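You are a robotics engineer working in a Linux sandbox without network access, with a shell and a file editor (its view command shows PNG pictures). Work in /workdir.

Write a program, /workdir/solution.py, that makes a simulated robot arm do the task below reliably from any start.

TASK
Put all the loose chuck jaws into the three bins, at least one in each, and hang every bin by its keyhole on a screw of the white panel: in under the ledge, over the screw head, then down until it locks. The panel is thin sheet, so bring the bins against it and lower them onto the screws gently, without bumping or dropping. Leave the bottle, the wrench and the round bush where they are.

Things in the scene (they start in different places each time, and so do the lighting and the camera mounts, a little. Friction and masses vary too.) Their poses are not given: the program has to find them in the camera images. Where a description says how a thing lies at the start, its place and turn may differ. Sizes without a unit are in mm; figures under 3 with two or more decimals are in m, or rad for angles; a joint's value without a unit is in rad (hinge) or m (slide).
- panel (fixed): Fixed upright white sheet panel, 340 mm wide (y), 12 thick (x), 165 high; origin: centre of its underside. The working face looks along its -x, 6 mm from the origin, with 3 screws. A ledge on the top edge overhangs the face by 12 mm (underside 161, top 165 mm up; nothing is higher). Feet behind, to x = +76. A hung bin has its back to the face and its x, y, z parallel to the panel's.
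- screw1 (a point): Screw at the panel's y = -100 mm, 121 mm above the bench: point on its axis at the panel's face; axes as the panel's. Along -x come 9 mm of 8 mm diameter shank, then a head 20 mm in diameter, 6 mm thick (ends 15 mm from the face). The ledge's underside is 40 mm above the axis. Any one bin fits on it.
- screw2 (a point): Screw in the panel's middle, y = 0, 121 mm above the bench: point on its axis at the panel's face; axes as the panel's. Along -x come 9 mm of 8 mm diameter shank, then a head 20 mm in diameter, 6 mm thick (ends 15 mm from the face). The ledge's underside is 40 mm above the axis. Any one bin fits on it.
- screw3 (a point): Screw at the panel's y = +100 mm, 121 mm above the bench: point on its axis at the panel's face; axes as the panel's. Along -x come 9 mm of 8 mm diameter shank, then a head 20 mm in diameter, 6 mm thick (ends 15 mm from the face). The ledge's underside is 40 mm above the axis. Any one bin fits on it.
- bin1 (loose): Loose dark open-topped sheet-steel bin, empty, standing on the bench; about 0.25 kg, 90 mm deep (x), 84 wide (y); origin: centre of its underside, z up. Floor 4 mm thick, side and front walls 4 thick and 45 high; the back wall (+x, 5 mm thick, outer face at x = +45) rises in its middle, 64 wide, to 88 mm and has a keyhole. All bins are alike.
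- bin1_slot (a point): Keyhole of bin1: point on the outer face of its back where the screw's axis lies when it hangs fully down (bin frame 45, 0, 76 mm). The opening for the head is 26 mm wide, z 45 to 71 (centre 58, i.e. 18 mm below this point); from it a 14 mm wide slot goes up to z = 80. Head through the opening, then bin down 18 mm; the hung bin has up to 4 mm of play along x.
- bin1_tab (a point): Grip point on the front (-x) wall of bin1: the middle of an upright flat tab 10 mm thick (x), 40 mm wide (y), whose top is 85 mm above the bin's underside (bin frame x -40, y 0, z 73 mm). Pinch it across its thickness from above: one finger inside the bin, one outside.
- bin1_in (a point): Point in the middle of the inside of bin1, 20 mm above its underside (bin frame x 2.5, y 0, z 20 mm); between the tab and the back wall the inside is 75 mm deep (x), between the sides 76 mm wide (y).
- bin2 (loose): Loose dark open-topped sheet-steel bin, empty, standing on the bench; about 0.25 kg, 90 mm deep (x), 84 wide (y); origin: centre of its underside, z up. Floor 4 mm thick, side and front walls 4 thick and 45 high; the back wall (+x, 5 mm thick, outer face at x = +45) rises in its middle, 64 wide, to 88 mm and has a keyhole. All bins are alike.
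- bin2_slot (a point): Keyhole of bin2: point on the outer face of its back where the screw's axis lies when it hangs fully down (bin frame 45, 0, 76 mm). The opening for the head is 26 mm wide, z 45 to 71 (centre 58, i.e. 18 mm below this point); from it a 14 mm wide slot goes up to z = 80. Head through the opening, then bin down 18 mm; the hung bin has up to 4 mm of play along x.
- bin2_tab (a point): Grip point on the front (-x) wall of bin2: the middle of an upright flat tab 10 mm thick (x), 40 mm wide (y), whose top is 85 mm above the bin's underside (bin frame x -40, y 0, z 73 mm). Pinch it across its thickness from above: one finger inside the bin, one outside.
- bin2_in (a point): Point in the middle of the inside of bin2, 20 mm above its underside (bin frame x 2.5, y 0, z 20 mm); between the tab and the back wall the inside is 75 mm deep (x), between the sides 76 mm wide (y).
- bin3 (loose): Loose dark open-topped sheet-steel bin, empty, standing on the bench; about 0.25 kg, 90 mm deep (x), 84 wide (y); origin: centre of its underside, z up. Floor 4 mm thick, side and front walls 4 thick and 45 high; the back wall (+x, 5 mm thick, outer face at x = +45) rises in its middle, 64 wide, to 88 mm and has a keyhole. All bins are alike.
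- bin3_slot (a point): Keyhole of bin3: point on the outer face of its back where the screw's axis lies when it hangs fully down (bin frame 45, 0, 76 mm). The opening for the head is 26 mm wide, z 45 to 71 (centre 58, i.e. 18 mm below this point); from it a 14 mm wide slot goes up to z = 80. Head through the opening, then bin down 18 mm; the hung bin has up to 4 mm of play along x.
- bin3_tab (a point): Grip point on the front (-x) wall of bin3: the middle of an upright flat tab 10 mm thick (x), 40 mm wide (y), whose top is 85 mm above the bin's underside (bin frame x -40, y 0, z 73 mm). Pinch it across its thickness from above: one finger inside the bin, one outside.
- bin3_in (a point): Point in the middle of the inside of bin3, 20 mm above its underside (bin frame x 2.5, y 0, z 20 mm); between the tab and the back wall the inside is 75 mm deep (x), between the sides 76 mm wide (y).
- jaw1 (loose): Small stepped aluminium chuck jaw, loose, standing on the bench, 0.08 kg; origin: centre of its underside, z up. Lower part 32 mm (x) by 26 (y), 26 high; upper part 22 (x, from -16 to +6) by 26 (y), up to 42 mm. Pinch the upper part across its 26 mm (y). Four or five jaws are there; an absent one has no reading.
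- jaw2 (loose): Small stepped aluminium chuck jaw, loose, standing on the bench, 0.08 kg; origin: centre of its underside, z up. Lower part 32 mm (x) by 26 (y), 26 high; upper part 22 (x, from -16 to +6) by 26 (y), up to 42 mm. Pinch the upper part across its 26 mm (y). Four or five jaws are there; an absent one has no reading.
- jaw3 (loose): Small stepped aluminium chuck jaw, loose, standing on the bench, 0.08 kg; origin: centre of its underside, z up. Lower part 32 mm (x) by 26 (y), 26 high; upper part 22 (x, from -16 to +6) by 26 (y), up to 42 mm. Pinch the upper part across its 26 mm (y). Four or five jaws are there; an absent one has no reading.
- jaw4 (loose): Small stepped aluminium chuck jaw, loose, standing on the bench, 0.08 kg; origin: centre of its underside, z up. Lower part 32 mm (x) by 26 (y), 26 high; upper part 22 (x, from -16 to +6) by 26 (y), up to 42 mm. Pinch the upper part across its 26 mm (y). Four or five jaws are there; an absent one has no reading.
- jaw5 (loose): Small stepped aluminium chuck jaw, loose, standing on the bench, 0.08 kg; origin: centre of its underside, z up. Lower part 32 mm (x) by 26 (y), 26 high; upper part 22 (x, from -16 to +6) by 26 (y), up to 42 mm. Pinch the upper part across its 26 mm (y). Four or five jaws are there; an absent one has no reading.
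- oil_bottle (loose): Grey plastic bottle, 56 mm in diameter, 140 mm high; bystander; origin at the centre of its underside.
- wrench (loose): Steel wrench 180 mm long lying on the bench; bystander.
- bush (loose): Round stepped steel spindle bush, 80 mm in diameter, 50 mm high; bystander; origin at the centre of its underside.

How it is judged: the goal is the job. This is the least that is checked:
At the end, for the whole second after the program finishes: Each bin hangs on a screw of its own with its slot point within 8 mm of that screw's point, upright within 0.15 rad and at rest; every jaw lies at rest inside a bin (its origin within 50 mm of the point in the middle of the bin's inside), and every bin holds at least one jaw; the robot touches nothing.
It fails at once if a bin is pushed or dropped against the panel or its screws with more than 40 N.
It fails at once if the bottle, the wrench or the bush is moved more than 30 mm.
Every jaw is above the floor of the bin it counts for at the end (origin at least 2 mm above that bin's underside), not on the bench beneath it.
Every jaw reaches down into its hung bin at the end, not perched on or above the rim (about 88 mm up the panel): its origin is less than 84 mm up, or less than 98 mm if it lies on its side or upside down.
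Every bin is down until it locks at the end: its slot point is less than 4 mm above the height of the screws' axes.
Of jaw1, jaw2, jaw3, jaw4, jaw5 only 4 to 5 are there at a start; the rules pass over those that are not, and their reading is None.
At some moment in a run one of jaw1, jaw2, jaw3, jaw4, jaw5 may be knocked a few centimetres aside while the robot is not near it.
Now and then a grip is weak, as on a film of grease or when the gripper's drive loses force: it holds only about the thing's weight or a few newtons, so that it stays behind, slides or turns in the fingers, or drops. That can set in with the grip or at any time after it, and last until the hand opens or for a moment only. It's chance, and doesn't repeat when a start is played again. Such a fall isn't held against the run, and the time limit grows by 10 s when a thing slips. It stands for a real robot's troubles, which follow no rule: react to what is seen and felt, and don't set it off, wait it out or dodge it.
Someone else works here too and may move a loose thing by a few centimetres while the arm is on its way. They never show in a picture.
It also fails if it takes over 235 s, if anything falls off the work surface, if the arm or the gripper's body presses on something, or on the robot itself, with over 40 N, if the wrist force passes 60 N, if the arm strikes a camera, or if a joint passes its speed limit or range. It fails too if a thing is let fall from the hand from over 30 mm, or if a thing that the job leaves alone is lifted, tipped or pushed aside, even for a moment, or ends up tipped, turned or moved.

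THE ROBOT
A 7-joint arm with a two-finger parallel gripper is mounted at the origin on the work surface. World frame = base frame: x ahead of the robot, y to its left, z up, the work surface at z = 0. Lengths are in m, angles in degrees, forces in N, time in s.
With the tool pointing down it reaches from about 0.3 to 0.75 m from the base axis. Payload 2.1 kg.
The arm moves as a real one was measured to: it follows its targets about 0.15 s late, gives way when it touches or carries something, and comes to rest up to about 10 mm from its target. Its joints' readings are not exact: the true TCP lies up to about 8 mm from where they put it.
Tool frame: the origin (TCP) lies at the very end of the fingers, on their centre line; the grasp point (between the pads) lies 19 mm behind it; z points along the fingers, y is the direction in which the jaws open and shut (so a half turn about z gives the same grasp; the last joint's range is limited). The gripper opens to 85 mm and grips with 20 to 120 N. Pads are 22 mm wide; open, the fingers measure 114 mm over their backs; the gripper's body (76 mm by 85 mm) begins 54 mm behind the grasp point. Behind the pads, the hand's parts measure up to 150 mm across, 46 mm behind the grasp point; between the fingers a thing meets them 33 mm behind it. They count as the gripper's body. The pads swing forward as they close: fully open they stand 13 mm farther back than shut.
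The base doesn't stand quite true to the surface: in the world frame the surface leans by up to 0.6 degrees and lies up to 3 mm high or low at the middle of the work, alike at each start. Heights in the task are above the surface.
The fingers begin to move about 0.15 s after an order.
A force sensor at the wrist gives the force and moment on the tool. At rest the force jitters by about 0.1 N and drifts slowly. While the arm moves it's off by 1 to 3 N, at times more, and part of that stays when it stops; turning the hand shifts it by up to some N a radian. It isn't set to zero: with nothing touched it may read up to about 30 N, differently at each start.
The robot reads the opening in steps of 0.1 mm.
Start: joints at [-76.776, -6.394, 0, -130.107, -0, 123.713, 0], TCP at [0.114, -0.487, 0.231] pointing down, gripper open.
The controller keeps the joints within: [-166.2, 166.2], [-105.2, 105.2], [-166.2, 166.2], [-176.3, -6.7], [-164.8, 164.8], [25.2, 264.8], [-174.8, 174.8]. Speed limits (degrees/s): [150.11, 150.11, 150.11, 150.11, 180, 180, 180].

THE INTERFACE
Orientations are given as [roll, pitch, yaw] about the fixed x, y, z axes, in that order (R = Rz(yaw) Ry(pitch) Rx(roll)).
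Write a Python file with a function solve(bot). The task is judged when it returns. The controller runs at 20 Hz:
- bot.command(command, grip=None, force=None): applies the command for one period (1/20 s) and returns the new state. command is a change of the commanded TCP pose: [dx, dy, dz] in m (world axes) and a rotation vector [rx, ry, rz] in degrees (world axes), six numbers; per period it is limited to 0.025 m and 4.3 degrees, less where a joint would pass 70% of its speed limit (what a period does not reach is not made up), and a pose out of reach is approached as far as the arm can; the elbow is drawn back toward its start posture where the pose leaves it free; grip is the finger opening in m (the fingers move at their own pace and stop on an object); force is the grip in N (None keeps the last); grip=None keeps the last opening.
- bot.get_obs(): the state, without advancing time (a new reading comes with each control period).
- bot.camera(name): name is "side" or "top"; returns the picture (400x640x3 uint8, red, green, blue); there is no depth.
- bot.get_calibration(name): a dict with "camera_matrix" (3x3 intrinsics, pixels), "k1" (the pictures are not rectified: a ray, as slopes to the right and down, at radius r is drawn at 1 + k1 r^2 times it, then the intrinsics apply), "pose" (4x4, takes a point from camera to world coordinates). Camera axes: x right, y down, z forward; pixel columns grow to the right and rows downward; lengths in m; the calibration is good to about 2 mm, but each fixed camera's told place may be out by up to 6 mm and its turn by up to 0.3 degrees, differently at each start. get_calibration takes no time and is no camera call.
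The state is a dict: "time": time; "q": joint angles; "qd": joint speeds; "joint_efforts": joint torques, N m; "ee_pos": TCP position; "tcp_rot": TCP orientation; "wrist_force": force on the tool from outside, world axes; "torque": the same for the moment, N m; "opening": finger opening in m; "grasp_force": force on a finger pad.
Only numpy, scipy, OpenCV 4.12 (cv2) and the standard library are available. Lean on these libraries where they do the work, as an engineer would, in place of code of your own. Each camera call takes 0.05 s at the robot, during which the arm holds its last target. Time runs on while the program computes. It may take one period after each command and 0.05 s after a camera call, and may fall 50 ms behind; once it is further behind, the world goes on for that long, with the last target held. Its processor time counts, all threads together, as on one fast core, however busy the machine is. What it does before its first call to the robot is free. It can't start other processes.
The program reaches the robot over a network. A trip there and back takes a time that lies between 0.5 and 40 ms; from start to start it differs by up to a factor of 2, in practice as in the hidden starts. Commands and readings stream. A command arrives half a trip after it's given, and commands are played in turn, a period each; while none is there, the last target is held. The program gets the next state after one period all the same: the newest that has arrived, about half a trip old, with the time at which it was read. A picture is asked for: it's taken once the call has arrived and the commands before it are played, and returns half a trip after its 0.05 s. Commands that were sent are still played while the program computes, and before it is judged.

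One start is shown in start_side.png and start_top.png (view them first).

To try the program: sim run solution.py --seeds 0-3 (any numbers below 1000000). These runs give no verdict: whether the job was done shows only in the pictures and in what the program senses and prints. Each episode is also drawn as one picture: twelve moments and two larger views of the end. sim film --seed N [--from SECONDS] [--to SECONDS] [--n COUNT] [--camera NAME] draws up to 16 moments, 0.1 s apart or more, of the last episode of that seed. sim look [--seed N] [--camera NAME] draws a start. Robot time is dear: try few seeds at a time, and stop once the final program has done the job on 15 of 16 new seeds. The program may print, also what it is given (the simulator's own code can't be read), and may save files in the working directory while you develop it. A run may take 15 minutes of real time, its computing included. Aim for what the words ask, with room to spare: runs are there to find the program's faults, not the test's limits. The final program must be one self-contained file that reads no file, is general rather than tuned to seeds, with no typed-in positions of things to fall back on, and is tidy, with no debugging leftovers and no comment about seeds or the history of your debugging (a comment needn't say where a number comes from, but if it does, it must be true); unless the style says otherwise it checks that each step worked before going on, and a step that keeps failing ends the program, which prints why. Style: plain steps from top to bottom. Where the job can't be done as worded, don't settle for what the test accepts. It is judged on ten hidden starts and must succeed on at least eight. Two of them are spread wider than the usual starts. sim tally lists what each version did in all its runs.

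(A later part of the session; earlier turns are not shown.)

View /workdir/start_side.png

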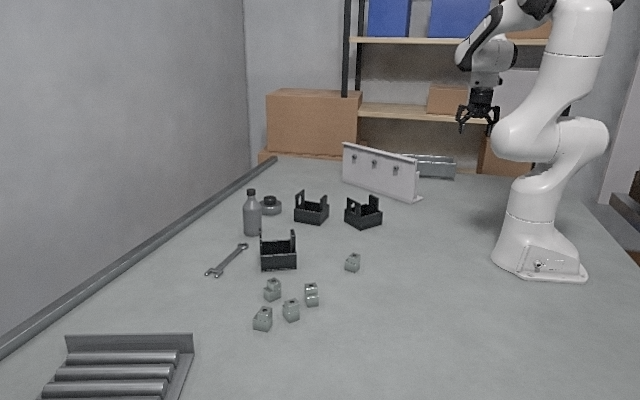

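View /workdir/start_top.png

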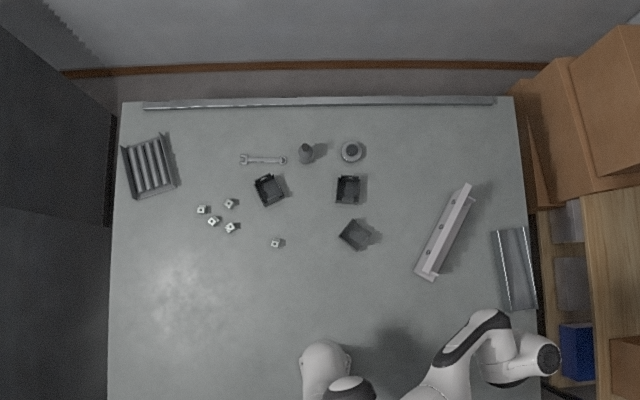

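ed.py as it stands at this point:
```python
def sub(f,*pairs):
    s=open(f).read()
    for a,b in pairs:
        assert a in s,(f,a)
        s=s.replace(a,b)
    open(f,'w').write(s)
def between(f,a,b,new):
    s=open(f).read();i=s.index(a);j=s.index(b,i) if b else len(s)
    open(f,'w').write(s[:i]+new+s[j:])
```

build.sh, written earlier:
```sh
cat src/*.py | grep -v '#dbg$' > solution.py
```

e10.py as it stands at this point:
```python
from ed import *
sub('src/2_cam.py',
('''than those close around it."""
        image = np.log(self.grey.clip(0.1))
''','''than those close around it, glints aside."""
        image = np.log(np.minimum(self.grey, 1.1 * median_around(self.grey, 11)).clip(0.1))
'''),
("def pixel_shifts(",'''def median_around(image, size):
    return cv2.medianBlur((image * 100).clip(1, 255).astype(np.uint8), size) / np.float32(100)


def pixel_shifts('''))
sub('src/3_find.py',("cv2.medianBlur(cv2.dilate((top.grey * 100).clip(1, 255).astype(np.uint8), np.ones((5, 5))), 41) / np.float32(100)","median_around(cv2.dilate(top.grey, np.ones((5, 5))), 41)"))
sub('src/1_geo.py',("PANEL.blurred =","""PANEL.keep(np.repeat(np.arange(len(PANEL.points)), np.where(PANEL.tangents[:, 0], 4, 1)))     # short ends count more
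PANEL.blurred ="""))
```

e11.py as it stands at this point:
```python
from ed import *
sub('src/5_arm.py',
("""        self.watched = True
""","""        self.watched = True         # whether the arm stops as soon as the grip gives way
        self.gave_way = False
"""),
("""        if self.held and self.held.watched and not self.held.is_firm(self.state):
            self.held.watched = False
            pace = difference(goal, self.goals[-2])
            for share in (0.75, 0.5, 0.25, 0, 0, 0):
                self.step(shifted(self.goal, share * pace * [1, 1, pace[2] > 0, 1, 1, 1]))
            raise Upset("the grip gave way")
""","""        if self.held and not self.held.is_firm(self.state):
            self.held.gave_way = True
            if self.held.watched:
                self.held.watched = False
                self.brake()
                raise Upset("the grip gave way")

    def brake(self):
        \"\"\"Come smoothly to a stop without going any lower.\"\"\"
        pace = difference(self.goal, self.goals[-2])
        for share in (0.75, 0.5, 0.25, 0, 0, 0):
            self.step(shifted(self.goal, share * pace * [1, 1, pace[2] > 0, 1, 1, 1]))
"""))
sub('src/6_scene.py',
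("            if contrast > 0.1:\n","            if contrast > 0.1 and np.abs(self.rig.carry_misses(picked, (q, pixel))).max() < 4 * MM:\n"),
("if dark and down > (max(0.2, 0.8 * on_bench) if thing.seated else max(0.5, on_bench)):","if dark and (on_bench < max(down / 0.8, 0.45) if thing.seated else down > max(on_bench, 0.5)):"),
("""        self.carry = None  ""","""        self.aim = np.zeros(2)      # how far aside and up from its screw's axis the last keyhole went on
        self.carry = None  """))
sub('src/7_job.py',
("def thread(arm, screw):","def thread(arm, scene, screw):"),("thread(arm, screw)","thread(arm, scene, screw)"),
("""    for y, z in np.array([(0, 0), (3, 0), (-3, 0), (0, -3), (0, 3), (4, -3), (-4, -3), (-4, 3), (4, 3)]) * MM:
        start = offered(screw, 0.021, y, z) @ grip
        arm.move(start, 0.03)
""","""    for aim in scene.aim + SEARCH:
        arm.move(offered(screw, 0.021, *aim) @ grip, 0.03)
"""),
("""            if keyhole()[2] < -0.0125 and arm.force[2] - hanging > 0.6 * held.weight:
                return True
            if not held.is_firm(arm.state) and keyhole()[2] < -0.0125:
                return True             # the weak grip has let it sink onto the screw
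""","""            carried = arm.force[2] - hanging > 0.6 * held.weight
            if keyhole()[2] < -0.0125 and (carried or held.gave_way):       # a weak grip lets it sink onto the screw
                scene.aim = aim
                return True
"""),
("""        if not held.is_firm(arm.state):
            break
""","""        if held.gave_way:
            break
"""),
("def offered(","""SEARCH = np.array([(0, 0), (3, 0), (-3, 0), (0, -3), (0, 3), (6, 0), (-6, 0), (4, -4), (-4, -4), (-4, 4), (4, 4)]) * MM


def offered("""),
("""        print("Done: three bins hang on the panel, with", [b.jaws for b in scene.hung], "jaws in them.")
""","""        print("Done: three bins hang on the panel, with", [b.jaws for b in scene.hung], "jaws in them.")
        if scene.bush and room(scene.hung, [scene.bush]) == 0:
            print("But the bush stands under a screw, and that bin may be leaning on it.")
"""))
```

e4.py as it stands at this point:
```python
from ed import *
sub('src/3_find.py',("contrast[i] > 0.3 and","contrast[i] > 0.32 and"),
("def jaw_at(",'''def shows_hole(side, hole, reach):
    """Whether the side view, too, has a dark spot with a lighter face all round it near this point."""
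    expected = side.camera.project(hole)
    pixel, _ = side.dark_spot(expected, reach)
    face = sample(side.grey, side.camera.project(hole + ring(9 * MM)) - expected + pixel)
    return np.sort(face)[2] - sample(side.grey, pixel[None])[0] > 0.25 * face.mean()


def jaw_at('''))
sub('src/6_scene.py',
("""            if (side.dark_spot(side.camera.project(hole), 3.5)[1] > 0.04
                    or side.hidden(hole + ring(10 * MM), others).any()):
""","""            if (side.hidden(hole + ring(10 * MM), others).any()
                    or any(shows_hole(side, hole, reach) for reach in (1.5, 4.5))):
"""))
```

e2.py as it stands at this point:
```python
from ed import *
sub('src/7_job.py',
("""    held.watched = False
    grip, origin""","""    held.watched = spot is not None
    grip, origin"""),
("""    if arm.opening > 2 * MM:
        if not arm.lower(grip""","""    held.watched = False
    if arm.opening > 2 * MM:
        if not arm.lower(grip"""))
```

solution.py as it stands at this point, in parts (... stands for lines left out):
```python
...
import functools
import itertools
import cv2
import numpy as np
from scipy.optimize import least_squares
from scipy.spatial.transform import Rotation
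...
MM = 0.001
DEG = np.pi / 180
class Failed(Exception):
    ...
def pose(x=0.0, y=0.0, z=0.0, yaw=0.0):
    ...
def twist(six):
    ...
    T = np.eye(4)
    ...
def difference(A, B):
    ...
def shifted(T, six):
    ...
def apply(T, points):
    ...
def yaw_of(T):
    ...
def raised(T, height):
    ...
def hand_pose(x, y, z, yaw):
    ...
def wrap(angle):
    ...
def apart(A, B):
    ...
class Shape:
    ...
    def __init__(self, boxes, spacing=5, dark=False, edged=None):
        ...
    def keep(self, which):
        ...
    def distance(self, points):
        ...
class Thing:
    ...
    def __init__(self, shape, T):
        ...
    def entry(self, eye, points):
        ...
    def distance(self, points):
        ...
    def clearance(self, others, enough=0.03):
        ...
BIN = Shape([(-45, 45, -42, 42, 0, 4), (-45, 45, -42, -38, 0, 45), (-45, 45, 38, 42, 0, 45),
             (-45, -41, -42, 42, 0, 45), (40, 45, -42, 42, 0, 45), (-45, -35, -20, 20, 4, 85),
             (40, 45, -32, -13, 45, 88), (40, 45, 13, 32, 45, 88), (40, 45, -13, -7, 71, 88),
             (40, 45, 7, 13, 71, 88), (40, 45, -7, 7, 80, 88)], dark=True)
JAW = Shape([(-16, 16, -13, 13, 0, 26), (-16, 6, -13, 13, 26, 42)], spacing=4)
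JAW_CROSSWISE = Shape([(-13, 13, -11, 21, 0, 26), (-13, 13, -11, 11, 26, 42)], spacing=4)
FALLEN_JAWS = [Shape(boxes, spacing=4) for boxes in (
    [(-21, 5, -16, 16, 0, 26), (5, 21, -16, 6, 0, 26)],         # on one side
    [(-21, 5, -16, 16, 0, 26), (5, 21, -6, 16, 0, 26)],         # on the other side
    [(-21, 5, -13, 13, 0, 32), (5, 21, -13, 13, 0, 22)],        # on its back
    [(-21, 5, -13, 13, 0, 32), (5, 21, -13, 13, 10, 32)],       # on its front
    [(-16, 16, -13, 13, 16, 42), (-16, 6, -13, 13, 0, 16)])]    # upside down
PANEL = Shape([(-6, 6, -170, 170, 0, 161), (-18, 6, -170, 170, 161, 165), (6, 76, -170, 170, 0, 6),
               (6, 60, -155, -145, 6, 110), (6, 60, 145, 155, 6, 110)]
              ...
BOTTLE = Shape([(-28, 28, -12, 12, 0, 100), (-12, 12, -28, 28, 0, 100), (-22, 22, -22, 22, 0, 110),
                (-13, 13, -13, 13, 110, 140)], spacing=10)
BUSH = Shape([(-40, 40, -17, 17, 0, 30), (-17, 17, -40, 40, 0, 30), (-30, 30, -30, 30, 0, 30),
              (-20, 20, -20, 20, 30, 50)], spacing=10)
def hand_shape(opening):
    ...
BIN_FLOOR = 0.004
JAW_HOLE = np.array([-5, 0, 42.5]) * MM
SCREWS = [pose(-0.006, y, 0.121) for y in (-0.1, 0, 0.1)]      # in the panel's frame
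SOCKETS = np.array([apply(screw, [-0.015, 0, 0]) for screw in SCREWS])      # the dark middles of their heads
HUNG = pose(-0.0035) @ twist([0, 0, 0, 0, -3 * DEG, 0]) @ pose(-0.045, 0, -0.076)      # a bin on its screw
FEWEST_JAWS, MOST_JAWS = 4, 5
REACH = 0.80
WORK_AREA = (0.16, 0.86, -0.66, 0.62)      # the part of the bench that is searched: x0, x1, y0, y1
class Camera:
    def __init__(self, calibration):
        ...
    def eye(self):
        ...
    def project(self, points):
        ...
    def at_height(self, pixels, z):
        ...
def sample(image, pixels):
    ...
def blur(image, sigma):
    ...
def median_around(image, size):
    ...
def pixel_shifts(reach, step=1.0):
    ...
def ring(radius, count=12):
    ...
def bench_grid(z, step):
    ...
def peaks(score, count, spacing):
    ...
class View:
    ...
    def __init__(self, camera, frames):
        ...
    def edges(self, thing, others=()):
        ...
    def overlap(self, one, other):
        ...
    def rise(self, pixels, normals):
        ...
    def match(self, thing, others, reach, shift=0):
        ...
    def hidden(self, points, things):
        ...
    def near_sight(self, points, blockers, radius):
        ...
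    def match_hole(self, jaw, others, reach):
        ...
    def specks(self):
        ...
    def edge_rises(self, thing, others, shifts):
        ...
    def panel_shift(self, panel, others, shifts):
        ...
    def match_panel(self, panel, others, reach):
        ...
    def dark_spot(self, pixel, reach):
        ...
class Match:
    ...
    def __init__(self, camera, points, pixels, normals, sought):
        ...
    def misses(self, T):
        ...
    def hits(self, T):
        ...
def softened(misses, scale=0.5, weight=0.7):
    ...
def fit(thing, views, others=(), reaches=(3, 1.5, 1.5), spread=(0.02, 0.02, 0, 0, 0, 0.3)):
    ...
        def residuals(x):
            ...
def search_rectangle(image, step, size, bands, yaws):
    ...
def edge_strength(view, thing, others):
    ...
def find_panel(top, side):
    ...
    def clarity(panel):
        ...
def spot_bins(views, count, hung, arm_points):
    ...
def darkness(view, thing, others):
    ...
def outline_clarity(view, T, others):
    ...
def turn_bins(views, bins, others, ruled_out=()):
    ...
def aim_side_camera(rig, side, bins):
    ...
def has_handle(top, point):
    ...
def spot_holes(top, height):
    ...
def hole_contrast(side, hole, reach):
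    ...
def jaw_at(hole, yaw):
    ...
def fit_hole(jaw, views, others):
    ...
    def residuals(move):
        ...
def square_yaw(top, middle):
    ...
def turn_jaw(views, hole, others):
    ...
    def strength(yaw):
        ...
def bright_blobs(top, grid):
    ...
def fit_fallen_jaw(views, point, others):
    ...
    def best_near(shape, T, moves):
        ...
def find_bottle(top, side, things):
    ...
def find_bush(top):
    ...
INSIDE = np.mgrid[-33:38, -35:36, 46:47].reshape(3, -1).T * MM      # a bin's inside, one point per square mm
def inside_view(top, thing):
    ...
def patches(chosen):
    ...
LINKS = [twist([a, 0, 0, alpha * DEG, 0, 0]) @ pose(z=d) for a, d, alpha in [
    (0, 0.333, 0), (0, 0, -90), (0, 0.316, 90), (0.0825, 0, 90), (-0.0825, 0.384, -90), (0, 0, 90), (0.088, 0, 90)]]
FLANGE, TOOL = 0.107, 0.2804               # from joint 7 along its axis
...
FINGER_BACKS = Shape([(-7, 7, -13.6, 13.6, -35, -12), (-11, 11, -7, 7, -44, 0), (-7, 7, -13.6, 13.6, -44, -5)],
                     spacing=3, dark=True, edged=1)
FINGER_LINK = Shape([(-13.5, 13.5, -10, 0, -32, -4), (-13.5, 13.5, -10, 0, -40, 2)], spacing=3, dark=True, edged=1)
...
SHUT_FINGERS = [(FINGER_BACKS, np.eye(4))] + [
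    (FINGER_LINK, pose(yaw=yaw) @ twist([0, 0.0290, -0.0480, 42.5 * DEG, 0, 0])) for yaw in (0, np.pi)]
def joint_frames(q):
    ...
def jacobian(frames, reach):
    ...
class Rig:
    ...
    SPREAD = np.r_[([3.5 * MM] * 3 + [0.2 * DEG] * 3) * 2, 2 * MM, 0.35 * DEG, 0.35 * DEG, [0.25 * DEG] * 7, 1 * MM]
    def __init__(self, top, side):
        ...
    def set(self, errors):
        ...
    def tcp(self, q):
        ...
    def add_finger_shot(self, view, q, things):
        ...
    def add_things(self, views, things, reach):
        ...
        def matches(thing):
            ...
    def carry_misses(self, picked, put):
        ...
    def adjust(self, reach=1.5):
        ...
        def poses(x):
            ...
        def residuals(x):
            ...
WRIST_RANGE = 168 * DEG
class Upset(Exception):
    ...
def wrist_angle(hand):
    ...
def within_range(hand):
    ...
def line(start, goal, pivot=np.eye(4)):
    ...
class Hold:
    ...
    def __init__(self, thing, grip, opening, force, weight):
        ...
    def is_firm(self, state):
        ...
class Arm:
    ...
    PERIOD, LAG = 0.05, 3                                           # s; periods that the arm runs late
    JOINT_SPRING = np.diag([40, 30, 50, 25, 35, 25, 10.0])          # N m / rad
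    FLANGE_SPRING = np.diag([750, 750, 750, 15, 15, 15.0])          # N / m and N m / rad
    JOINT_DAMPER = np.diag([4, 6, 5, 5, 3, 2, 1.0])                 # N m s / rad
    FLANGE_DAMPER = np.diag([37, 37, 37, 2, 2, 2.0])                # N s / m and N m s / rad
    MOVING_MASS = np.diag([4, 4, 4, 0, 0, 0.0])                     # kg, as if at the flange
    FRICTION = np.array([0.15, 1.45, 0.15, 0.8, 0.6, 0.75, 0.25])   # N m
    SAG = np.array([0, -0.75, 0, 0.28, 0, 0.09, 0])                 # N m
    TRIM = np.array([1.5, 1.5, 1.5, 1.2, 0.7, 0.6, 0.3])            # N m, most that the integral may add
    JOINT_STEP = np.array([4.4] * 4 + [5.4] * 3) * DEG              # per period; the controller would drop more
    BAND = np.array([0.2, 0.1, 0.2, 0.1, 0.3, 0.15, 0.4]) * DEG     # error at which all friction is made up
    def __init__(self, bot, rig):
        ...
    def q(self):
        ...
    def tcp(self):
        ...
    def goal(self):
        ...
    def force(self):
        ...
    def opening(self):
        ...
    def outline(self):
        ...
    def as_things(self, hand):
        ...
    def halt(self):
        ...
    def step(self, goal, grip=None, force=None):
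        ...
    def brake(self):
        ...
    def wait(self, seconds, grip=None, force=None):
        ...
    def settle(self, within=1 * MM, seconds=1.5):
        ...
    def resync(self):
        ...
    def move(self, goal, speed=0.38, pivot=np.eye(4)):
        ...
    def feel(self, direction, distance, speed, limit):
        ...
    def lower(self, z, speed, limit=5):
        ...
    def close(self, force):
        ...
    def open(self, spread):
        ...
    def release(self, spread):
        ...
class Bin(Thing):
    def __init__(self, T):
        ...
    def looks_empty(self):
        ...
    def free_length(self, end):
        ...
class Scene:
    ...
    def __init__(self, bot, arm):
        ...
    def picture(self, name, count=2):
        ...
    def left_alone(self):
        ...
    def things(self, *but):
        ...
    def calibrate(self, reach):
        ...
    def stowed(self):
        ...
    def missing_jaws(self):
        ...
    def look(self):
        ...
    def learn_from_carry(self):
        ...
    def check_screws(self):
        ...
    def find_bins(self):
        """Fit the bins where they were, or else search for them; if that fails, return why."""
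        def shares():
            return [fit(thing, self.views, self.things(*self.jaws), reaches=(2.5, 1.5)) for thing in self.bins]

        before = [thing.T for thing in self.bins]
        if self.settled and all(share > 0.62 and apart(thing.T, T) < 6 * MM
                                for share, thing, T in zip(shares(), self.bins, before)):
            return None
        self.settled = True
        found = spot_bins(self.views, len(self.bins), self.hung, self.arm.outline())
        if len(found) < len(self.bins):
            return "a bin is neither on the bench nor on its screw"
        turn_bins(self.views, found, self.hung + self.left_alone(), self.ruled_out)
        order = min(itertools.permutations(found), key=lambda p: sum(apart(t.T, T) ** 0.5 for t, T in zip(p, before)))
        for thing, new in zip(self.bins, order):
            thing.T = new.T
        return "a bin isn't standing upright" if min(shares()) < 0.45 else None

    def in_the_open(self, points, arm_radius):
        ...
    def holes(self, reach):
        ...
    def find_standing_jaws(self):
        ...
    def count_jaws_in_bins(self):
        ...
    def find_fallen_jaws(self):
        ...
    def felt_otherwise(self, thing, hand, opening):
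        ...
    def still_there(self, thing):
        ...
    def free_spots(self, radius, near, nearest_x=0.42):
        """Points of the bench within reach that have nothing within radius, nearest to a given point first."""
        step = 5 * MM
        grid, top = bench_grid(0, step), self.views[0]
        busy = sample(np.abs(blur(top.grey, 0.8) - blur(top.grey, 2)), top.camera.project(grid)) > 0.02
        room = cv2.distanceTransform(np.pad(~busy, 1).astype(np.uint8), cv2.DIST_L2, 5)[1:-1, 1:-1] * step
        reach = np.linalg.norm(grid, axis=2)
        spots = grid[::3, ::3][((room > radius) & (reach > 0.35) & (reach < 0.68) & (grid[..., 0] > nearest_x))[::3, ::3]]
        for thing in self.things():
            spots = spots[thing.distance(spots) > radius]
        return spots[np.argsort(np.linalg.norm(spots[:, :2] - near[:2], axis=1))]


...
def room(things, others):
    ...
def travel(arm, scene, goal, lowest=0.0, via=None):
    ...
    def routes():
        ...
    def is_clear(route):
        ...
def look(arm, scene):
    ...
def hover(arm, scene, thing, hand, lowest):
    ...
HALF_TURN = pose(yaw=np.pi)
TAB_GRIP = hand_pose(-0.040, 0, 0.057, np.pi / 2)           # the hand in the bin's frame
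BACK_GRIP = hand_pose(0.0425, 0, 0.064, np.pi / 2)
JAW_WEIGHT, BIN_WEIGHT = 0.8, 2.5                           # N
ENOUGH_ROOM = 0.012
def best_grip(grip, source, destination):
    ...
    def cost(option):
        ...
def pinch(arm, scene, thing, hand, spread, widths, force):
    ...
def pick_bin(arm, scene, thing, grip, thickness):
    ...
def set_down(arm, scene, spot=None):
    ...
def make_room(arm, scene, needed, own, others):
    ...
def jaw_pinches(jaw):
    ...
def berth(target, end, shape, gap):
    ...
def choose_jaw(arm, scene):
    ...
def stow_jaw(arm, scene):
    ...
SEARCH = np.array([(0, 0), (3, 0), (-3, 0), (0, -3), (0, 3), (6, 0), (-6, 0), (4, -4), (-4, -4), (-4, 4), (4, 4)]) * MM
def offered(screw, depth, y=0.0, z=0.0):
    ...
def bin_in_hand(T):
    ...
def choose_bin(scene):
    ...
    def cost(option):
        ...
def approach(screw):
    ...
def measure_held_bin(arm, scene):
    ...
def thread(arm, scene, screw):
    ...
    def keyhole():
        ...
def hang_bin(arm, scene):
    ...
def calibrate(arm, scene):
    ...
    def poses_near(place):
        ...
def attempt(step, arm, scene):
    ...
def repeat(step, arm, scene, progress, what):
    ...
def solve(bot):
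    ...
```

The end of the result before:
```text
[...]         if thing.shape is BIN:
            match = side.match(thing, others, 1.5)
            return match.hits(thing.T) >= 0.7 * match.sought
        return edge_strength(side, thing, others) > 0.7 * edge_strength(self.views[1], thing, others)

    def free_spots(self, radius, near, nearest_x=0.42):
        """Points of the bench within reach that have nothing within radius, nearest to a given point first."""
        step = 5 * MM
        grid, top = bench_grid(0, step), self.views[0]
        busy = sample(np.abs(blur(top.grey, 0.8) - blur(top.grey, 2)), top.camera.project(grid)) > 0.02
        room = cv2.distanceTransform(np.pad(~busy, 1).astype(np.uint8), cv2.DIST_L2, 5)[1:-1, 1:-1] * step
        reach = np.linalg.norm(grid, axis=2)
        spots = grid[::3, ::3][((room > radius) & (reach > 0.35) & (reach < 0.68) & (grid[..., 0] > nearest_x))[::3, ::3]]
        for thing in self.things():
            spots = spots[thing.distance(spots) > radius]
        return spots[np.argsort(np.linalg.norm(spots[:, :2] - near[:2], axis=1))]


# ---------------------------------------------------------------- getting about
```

```bash
cd /workdir; awk 'length>120{print FNR": "$0}' solution.py; sed -n '/getting about/,$p' solution.py | sed -n '155,460p'
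```

```text
624:     rough = [best_near(shape, pose(*point[:2], 0, yaw), wide) for shape in FALLEN_JAWS for yaw in np.arange(0, 360, 15) * DEG]
885:             return [Thing(hand_shape(round(self.held.opening / MM)), hand), Thing(self.held.thing.shape, hand @ self.held.T)]
1146:             clear &= ~self.views[0].hidden(points, [thing]) & (thing.distance(points) > (8 if thing in self.bins else 22) * MM)
1197:         points = np.array([grid[cell] for cell in peaks(now, 40, 10) if now[cell] > 0.04 and likely[cell]]).reshape(-1, 3)
1233:         spots = grid[::3, ::3][((room > radius) & (reach > 0.35) & (reach < 0.68) & (grid[..., 0] > nearest_x))[::3, ::3]]
1380:     space, grip, thickness = max(((Thing(hand_shape(28), thing.T @ grip).clearance(others, ENOUGH_ROOM), grip, thickness)
1394:     """The ways to pinch a jaw, best first: the jaw with y across the fingers, the hand in that frame, the width in mm."""
1404:     return target.T @ pose(0.0025 + end * (0.0375 - gap - shape.high[:, 0].max()), 0, BIN_FLOOR, 0 if end > 0 else np.pi)
1427:                         - 3000 * Thing(hand_shape(36), there @ turned).clearance(scene.things(target, *scene.jaws), 6 * MM))
1440:             or make_room(arm, scene, [Thing(hand_shape(width + 10), berth(target, end, shape, 0.005) @ grip)], target, scene.things())):
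1474:         arm.move(raised(within_range(berth(target, end, shape, 0.001 + skew) @ grip), arm.goal[2, 3] - hand[2, 3]), 0.02)
1517:     """Find how the bin sits in the hand: sideways by eye; in height by feeling for the bench, if it seems to have slid."""
def jaw_pinches(jaw):
    """The ways to pinch a jaw, best first: the jaw with y across the fingers, the hand in that frame, the width in mm."""
    if jaw.shape is JAW:
        return [(jaw, hand_pose(-0.006, 0, 0.023, 0), 26),
                (Thing(JAW_CROSSWISE, jaw.T @ pose(-0.005, 0, 0, -np.pi / 2)), hand_pose(0, 0, 0.031, 0), 22)]
    height = jaw.shape.high[:, 2].max()
    return [(jaw, hand_pose(-0.003, 0, max(0.014, height - 0.019), 0), round(2 * jaw.shape.high[0, 1] / MM))]


def berth(target, end, shape, gap):
    """A jaw on a bin's floor with its +x this far from the back (end 1) or the tab (end -1)."""
    return target.T @ pose(0.0025 + end * (0.0375 - gap - shape.high[:, 0].max()), 0, BIN_FLOOR, 0 if end > 0 else np.pi)


def choose_jaw(arm, scene):
    """The next jaw, how to pinch it and where to put it.

    Bins get their second jaw before the next is begun, which keeps an empty bin for a jaw that falls over.
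    """
    empty = [b for b in scene.bins if not b.jaws]
    targets = empty if len(scene.jaws) <= len(empty) else [b for b in scene.bins if b.jaws < 2]
    options = []
    for jaw in scene.jaws:
        for rank, (pinched, grip, width) in enumerate(jaw_pinches(jaw)):
            space = Thing(hand_shape(width + 14), pinched.T @ grip).clearance(scene.things(jaw), 6 * MM)
            length = 2 * pinched.shape.high[:, 0].max()
            for target, end in itertools.product(targets, (1, -1)):
                spare = target.free_length(end) - length
                there = berth(target, end, pinched.shape, 0.001)
                turned = best_grip(grip, pinched.T, there)
                angles = np.array([wrist_angle(arm.goal), wrist_angle(pinched.T @ turned), wrist_angle(there @ turned)])
                cost = (np.abs(np.diff(angles)).sum() + 50 * np.maximum(np.abs(angles) - WRIST_RANGE, 0).sum()
                        + 8 * (target in empty) + 20 * rank + 30 * (jaw.shape is not JAW) - 6000 * space
                        + 5000 * max(0.006 - spare, 0)
                        - 3000 * Thing(hand_shape(36), there @ turned).clearance(scene.things(target, *scene.jaws), 6 * MM))
                if spare > 0:
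                    options.append((cost, jaw, pinched, turned, width, target, end))
    if not options:
        raise Failed("there is no room for the next jaw in any bin")
    return min(options, key=lambda o: o[0])[1:]


def stow_jaw(arm, scene):
    """Put one jaw into a bin."""
    jaw, pinched, grip, width, target, end = choose_jaw(arm, scene)
    shape = pinched.shape
    if (make_room(arm, scene, [Thing(hand_shape(width + 14), pinched.T @ grip)], jaw, scene.things())
            or make_room(arm, scene, [Thing(hand_shape(width + 10), berth(target, end, shape, 0.005) @ grip)], target, scene.things())):
        return

    # Pick it up and bring it over the bin, wherever that now stands.
    widths = (width - 2.5, width + 2.5) if jaw.shape is JAW else (20, 34)
    opening = pinch(arm, scene, jaw, pinched.T @ grip, width + (14 if jaw.shape is JAW else 20), widths, 40)
    picked_at = arm.q
    scene.jaws.remove(jaw)
    arm.held = Hold(pinched, grip, opening, 40, JAW_WEIGHT)
    for _ in range(3):
        spare = target.free_length(end) - 2 * shape.high[:, 0].max()
        gap = spare / 2 if target.jaws or jaw.shape is not JAW else 0.009
        if hover(arm, scene, target, raised(within_range(berth(target, end, shape, gap) @ grip), 0.092), 0.085):
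            break
        look(arm, scene)
    else:
        raise Upset("the bin keeps moving")

    # Lower it in; if it meets the rim or the other jaw, try a little to either side.
    for shift in (0, -0.004, 0.004):
        hand = within_range(berth(target, end, shape, gap + shift) @ grip)
        arm.move(raised(hand, 0.052), 0.12)
        arm.settle(1 * MM, 1.0)
        arm.held.watched = False
        if not arm.lower(hand[2, 3] + 0.005, 0.03) or arm.tcp[2, 3] < hand[2, 3] + 0.018:
            break
        arm.move(raised(hand, 0.052))
        arm.held.watched = True
    else:
        raise Upset("the jaw won't go into the bin")

    # A first jaw goes up to the wall, to leave room for a second.
    if not target.jaws and jaw.shape is JAW:
        skew = max(opening - (width - 0.5) * MM, 0)
        arm.move(raised(within_range(berth(target, end, shape, 0.001 + skew) @ grip), arm.goal[2, 3] - hand[2, 3]), 0.02)
    touched = arm.lower(hand[2, 3] - 0.006, 0.012, 3)
    if touched and shape is JAW and abs(arm.tcp[2, 3] - hand[2, 3]) < 2 * MM:
        scene.carry = (picked_at, jaw.pixel), arm.q, apply(arm.tcp @ arm.held.T, JAW_HOLE)
    if abs(arm.opening - opening) < 4 * MM:
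        target.jaws += 1
    arm.release(round(opening / MM) + 11)
    arm.move(raised(arm.goal, 0.11 - arm.goal[2, 3]), 0.15)


# ---------------------------------------------------------------- bins onto screws

SEARCH = np.array([(0, 0), (3, 0), (-3, 0), (0, -3), (0, 3), (6, 0), (-6, 0), (4, -4), (-4, -4), (-4, 4), (4, 4)]) * MM


def offered(screw, depth, y=0.0, z=0.0):
    """The bin with its back this far from the panel and its keyhole's opening round the screw's axis."""
    return screw @ pose(-0.045 - depth, y, z - 0.058)


def bin_in_hand(T):
    return [Thing(BIN, T), Thing(hand_shape(28), T @ TAB_GRIP)]


def choose_bin(scene):
    """The next filled bin and its screw: with room for the hand at both ends, the middle screw first, the way short."""
    screws = [scene.panel.T @ screw for screw in SCREWS]
    screws = [s for s in screws if all(apart(offered(s, 0), hung.T) > 0.04 for hung in scene.hung)]

    def cost(option):
        thing, screw = option
        space = min(ENOUGH_ROOM, room(bin_in_hand(thing.T)[1:], scene.things(thing)),
                    room(approach(screw), scene.things(thing, scene.panel, *scene.hung)))
        return apart(thing.T, screw) + 3 * apart(screw, scene.panel.T) - 100 * space
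    return min(itertools.product([b for b in scene.bins if b.jaws], screws), key=cost)


def approach(screw):
    """The space that the bin and the hand take up in front of a screw."""
    return bin_in_hand(offered(screw, 0.027)) + bin_in_hand(offered(screw, 0, 0, -0.018))


def measure_held_bin(arm, scene):
    """Find how the bin sits in the hand: sideways by eye; in height by feeling for the bench, if it seems to have slid."""
    side = scene.picture("side", 3)
    hand, thing = arm.as_things(arm.tcp)
    others, start = scene.things() + [hand], arm.goal
    drops = np.arange(0, 0.025, 0.002)
    clarity = np.array([outline_clarity(side, raised(thing.T, -drop), others) for drop in drops])
    drop = drops[np.argmax(clarity)] if clarity.max() > 1.1 * clarity[:2].max() else 0
    thing.T = raised(thing.T, -drop)
    share = fit(thing, [side], others, spread=(0, 4 * MM, 0, 0, 0, 0.5 * DEG))
    if share < 0.45:                    # too dim to tell: go by how it was gripped
        thing.T = raised(arm.tcp @ arm.held.T, -drop)
    arm.held.T = np.linalg.inv(arm.tcp) @ thing.T
    if drop:
        bench = start[2, 3] - (start @ arm.held.T)[2, 3]
        if arm.lower(bench + 0.008, 0.04, 3) or not arm.lower(bench - drop - 0.004, 0.012, 2.5):
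            raise Upset("the bin has slid in the fingers")
        arm.held.T = np.linalg.inv(arm.tcp) @ raised(arm.tcp @ arm.held.T, -0.001 - (arm.tcp @ arm.held.T)[2, 3])
        if arm.tcp[2, 3] > TAB_GRIP[2, 3] + 0.012:
            raise Upset("the bin has slid in the fingers")
        arm.move(start, 0.1)


def thread(arm, scene, screw):
    """Bring the keyhole over the screw's head and lower the bin until the screw carries it.

    Returns whether that worked; if not, the bin is back in front of the screw or has left the hand.
    """
    held, inward = arm.held, screw[:3, 0]
    grip = np.linalg.inv(held.T)

    def keyhole():
        return apply(np.linalg.inv(screw) @ arm.tcp @ held.T, [0.045, 0, 0.058])

    for aim in scene.aim + SEARCH:
        arm.move(offered(screw, 0.021, *aim) @ grip, 0.03)
        arm.settle(0.8 * MM, 1.2)
        arm.feel(inward, 0.031, 0.010, 3)
        if keyhole()[0] > -0.006 and arm.opening > 2 * MM:          # against the panel, not the head
            arm.move(shifted(arm.goal, np.r_[-2 * MM * inward, 0, 0, 0]))
            arm.wait(0.2)
            through, hanging = arm.goal, arm.force[2]
            arm.feel([0, 0, -1], 0.027, 0.010, held.weight + 1.5)
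            carried = arm.force[2] - hanging > 0.6 * held.weight
            if keyhole()[2] < -0.0125 and (carried or held.gave_way):       # a weak grip lets it sink onto the screw
                scene.aim = aim
                return True
            arm.move(through, 0.02)
        arm.feel(-inward, max(keyhole()[0] + 0.021, 0), 0.02, 8)
        if held.gave_way:
            break
    return False


def hang_bin(arm, scene):
    """Hang one bin on a free screw."""
    thing, screw = choose_bin(scene)
    if (make_room(arm, scene, bin_in_hand(thing.T)[1:], thing, scene.things())
            or make_room(arm, scene, approach(screw), thing, scene.bins)):
        return

    # Carry it to just in front of the screw and line the keyhole up by eye.
    front = offered(screw, 0.027)
    grip = best_grip(TAB_GRIP, thing.T, front)
    pick_bin(arm, scene, thing, grip, 10)
    travel(arm, scene, front @ grip, (front @ grip)[2, 3], via=offered(screw, 0.09) @ grip)
    arm.settle(1 * MM, 1.0)
    measure_held_bin(arm, scene)
    arm.move(front @ np.linalg.inv(arm.held.T), 0.05)

    # Over the head, down, and let go. The next look tells whether it hangs.
    thing.screw, arm.held.watched = screw, False
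    thing.seated = thread(arm, scene, screw)
    if not thing.seated:
        raise Upset("the keyhole won't go onto the screw")
    arm.release(28)
    arm.move(raised(arm.goal, 0.05), 0.12)


# ---------------------------------------------------------------- the job

def calibrate(arm, scene):
    """Show the shut fingers to the side camera and touch the bench: near the panel, the bins and the jaws."""
    rig, side, used = scene.rig, scene.views[1], []
    arm.open(0)
    places = [apply(scene.panel.T, [-0.1, 0, 0])] + [np.mean([t.T[:3, 3] for t in group], 0)
                                                     for group in (scene.bins, scene.jaws) if group]

    def poses_near(place):
        for spot in scene.free_spots(0.03, place, 0.3):
            sight = rig.side.eye - spot
            hand = hand_pose(*spot[:2], 0.016, np.arctan2(sight[1], sight[0]))
            parts = [Thing(shape, hand @ T) for shape, T in SHUT_FINGERS]
            if (all(apart(hand, T) > 0.15 for T in used) and room(arm.as_things(hand), scene.things()) >= 0.03
                    and all(len(side.edges(p, scene.things())[0]) >= 0.8 * len(side.edges(p)[0]) for p in parts)):
                yield min((hand, hand @ HALF_TURN), key=lambda T: abs(wrist_angle(T) - wrist_angle(arm.goal)))

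    for place in places + places:
        hand = next(poses_near(place), None)
        if hand is None or min(len(rig.finger_shots), len(rig.touches)) == 3:
            continue
        used.append(hand)
        travel(arm, scene, raised(hand, 0.045), 0.11)
        arm.wait(0.1)
        if not arm.lower(hand[2, 3], 0.045):
            arm.settle(1 * MM, 0.5)
            view = scene.picture("side")
            rig.add_finger_shot(view, np.array(scene.bot.get_obs()["q"]) * DEG, scene.things())
            if arm.lower(-0.015, 0.010, 3):
                arm.wait(0.1)
                rig.touches.append(arm.q)
        arm.move(raised(arm.goal, 0.045))
    if min(len(rig.finger_shots), len(rig.touches)) < 2:
        raise Failed("I found no free places on the bench to calibrate at")
    scene.calibrate(3)
    scene.calibrate(1.5)


def attempt(step, arm, scene):
    """Do a step and look at the result. After an upset, set down what is in the hand."""
    try:
        step(arm, scene)
    except Upset as why:
        print("Starting again:", why)
        if arm.held:
            set_down(arm, scene)
    look(arm, scene)


def repeat(step, arm, scene, progress, what):
    """Attempt a step until it makes progress."""
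    before = progress()
    for _ in range(5):
        attempt(step, arm, scene)
        if progress() != before:
            return
    raise Failed(f"{what} failed five times running")


def solve(bot):
    try:
        # 1. Find everything and calibrate the cameras against the arm.
        arm = Arm(bot, Rig(Camera(bot.get_calibration("top")), Camera(bot.get_calibration("side"))))
        scene = Scene(bot, arm)
        calibrate(arm, scene)
        look(arm, scene)

        while scene.bins:
            # 2. Put the jaws into the bins while these stand on the bench.
            while scene.jaws:
                repeat(stow_jaw, arm, scene, lambda: (scene.stowed(), bool(scene.jaws)), "putting a jaw into a bin")
            if not any(b.jaws for b in scene.bins):
                raise Failed("a bin is empty and no jaw is to be seen")

            # 3. Hang the next bin.
            repeat(hang_bin, arm, scene, lambda: (len(scene.bins), len(scene.jaws)), "hanging a bin")

        # 4. The last look has to show a jaw in every bin and none left over.
        if scene.jaws or scene.missing_jaws() > 0 or not all(b.jaws for b in scene.hung):
            raise Failed("the bins hang, but not all the jaws that I saw are in them")
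        print("Done: three bins hang on the panel, with", [b.jaws for b in scene.hung], "jaws in them.")
        if scene.bush and room(scene.hung, [scene.bush]) == 0:
            print("But the bush stands under a screw, and that bin may be leaning on it.")
    except (Failed, Upset) as why:
        print("Stopped:", why)
```

```bash
cd /workdir; cat > e12.py <<'E'
from ed import *
sub('src/3_find.py',("wide) for shape in FALLEN_JAWS for yaw","wide)\n             for shape in FALLEN_JAWS for yaw"))
sub('src/5_arm.py',("MM)), hand), Thing(self.held.thing","MM)), hand),\n                    Thing(self.held.thing"))
sub('src/6_scene.py',
("""[thing]) & (thing.distance(points) > (8 if thing in self.bins else 22) * MM)
""","""[thing])
            clear &= thing.distance(points) > (8 if thing in self.bins else 22) * MM
"""),
("""        points = np.array([grid[cell] for cell in peaks(now, 40, 10) if now[cell] > 0.04 and likely[cell]]).reshape(-1, 3)
""","""        likely &= now > 0.04
        points = np.array([grid[cell] for cell in peaks(now, 40, 10) if likely[cell]]).reshape(-1, 3)
"""),
("""        room = cv2.distanceTransform""","""        space = cv2.distanceTransform"""),
("""        spots = grid[::3, ::3][((room > radius) & (reach > 0.35) & (reach < 0.68) & (grid[..., 0] > nearest_x))[::3, ::3]]
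""","""        free = (space > radius) & (reach > 0.35) & (reach < 0.68) & (grid[..., 0] > nearest_x)
        spots = grid[::3, ::3][free[::3, ::3]]
"""),
("min(shares()) < 0.45","min(shares()) < 0.35"))
sub('src/7_job.py',
("""    space, grip, thickness = max(((Thing(hand_shape(28), thing.T @ grip).clearance(others, ENOUGH_ROOM), grip, thickness)
                                  for grip, thickness in ((TAB_GRIP, 10), (BACK_GRIP, 5))), key=lambda o: o[0])
""","""    grips = [(Thing(hand_shape(28), thing.T @ grip).clearance(others, ENOUGH_ROOM), grip, thickness)
             for grip, thickness in ((TAB_GRIP, 10), (BACK_GRIP, 5))]
    space, grip, thickness = max(grips, key=lambda option: option[0])
"""),
("best first: the jaw with y across the fingers, the hand in that frame, the width in mm.","best first: the jaw with y across the fingers, the hand in its frame, the width (mm)."),
("The ways to pinch a jaw","Ways to pinch a jaw"),
("""    return target.T @ pose(0.0025 + end * (0.0375 - gap - shape.high[:, 0].max()), 0, BIN_FLOOR, 0 if end > 0 else np.pi)
""","""    x = 0.0025 + end * (0.0375 - gap - shape.high[:, 0].max())
    return target.T @ pose(x, 0, BIN_FLOOR, 0 if end > 0 else np.pi)
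"""),
("""                cost = (np.abs(np.diff(angles)).sum() + 50 * np.maximum(np.abs(angles) - WRIST_RANGE, 0).sum()
                        + 8 * (target in empty) + 20 * rank + 30 * (jaw.shape is not JAW) - 6000 * space
                        + 5000 * max(0.006 - spare, 0)
                        - 3000 * Thing(hand_shape(36), there @ turned).clearance(scene.things(target, *scene.jaws), 6 * MM))
""","""                space_there = Thing(hand_shape(36), there @ turned).clearance(scene.things(target, *scene.jaws), 6 * MM)
                cost = (np.abs(np.diff(angles)).sum() + 50 * np.maximum(np.abs(angles) - WRIST_RANGE, 0).sum()
                        + 8 * (target in empty) + 20 * rank + 30 * (jaw.shape is not JAW)
                        + 5000 * max(0.006 - spare, 0) - 6000 * space - 3000 * space_there)
"""),
("""    if (make_room(arm, scene, [Thing(hand_shape(width + 14), pinched.T @ grip)], jaw, scene.things())
            or make_room(arm, scene, [Thing(hand_shape(width + 10), berth(target, end, shape, 0.005) @ grip)], target, scene.things())):
""","""    at_jaw = Thing(hand_shape(width + 14), pinched.T @ grip)
    at_bin = Thing(hand_shape(width + 10), berth(target, end, shape, 0.005) @ grip)
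    if make_room(arm, scene, [at_jaw], jaw, scene.things()) or make_room(arm, scene, [at_bin], target, scene.things()):
"""),
("""        arm.move(raised(within_range(berth(target, end, shape, 0.001 + skew) @ grip), arm.goal[2, 3] - hand[2, 3]), 0.02)
""","""        at_wall = within_range(berth(target, end, shape, 0.001 + skew) @ grip)
        arm.move(raised(at_wall, arm.goal[2, 3] - at_wall[2, 3]), 0.02)
"""),
("Find how the bin sits in the hand: sideways by eye; in height by feeling for the bench, if it seems to have slid.","Find how the bin sits in the hand: sideways by eye and, if it seems to have slid, in height by feel."))
E
python e12.py; sh build.sh; awk 'length>120{print FNR": "$0}' solution.py; grep -n -i -E "seed|dbg|print" solution.py; python - <<'E'
import ast,re
s=open('solution.py').read();t=ast.parse(s)
names=set()
for n in ast.walk(t):
    if isinstance(n,(ast.FunctionDef,ast.ClassDef)):names.add(n.name)
    if isinstance(n,ast.Name) and isinstance(n.ctx,ast.Store):names.add(n.id)
    if isinstance(n,ast.Attribute) and isinstance(n.ctx,ast.Store):names.add(n.attr)
print([n for n in names if len(re.findall(r'\b'+n+r'\b',s))<2], len(s.splitlines()))
E
cat > fin.sh <<'E'
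for s in "$@"; do sim run solution.py --seeds $s > logs/fin_$s.txt 2>&1 & done; wait
for s in "$@"; do cat logs/fin_$s.txt; done
E
sh fin.sh 100 101 102 103
```

```text
1648:        print("Starting again:", why)
1685:        print("Done: three bins hang on the panel, with", [b.jaws for b in scene.hung], "jaws in them.")
1687:            print("But the bush stands under a screw, and that bin may be leaning on it.")
1689:        print("Stopped:", why)
[] 1689
seed 100: ran (155.77 s, 6.59 s of it while the program computed)
  peaks (forces smoothed over 0.04 s; joint_speed as a share of its limit): {'wrist_N': 12.47, 'joint_speed': 0.61}; upsets: ['jaw5 knocked at 6.8 s']
  printed:
    Starting again: the grip gave way
    Starting again: the grip gave way
    Done: three bins hang on the panel, with [2, 1, 1] jaws in them.
seed 100 drawn, picture: /workdir/pics/film_68_100.png
1 run
seed 101: ran (141.67 s, 6.28 s of it while the program computed)
  peaks (forces smoothed over 0.04 s; joint_speed as a share of its limit): {'wrist_N': 11.07, 'joint_speed': 0.6}; upsets: ['jaw2 knocked at 36.9 s']
  printed:
    Starting again: the thing has been moved
    Done: three bins hang on the panel, with [1, 2, 1] jaws in them.
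seed 101 drawn, picture: /workdir/pics/film_67_101.png
1 run
seed 102: ran (150.32 s, 6.93 s of it while the program computed)
  peaks (forces smoothed over 0.04 s; joint_speed as a share of its limit): {'wrist_N': 9.18, 'joint_speed': 0.63}; upsets: ['bin1 was moved 26 mm at 3.9 s', 'jaw3 knocked at 9.1 s']
  printed:
    Done: three bins hang on the panel, with [2, 2, 1] jaws in them.
seed 102 drawn, picture: /workdir/pics/film_66_102.png
1 run
seed 103: ran (151.58 s, 5.41 s of it while the program computed)
  peaks (forces smoothed over 0.04 s; joint_speed as a share of its limit): {'wrist_N': 9.64, 'joint_speed': 0.6}; upsets: ['bin1 was moved 18 mm at 3.6 s', 'jaw4 knocked at 21.1 s']
  printed:
    Done: three bins hang on the panel, with [2, 1, 1] jaws in them.
seed 103 drawn, picture: /workdir/pics/film_65_103.png
1 run
```

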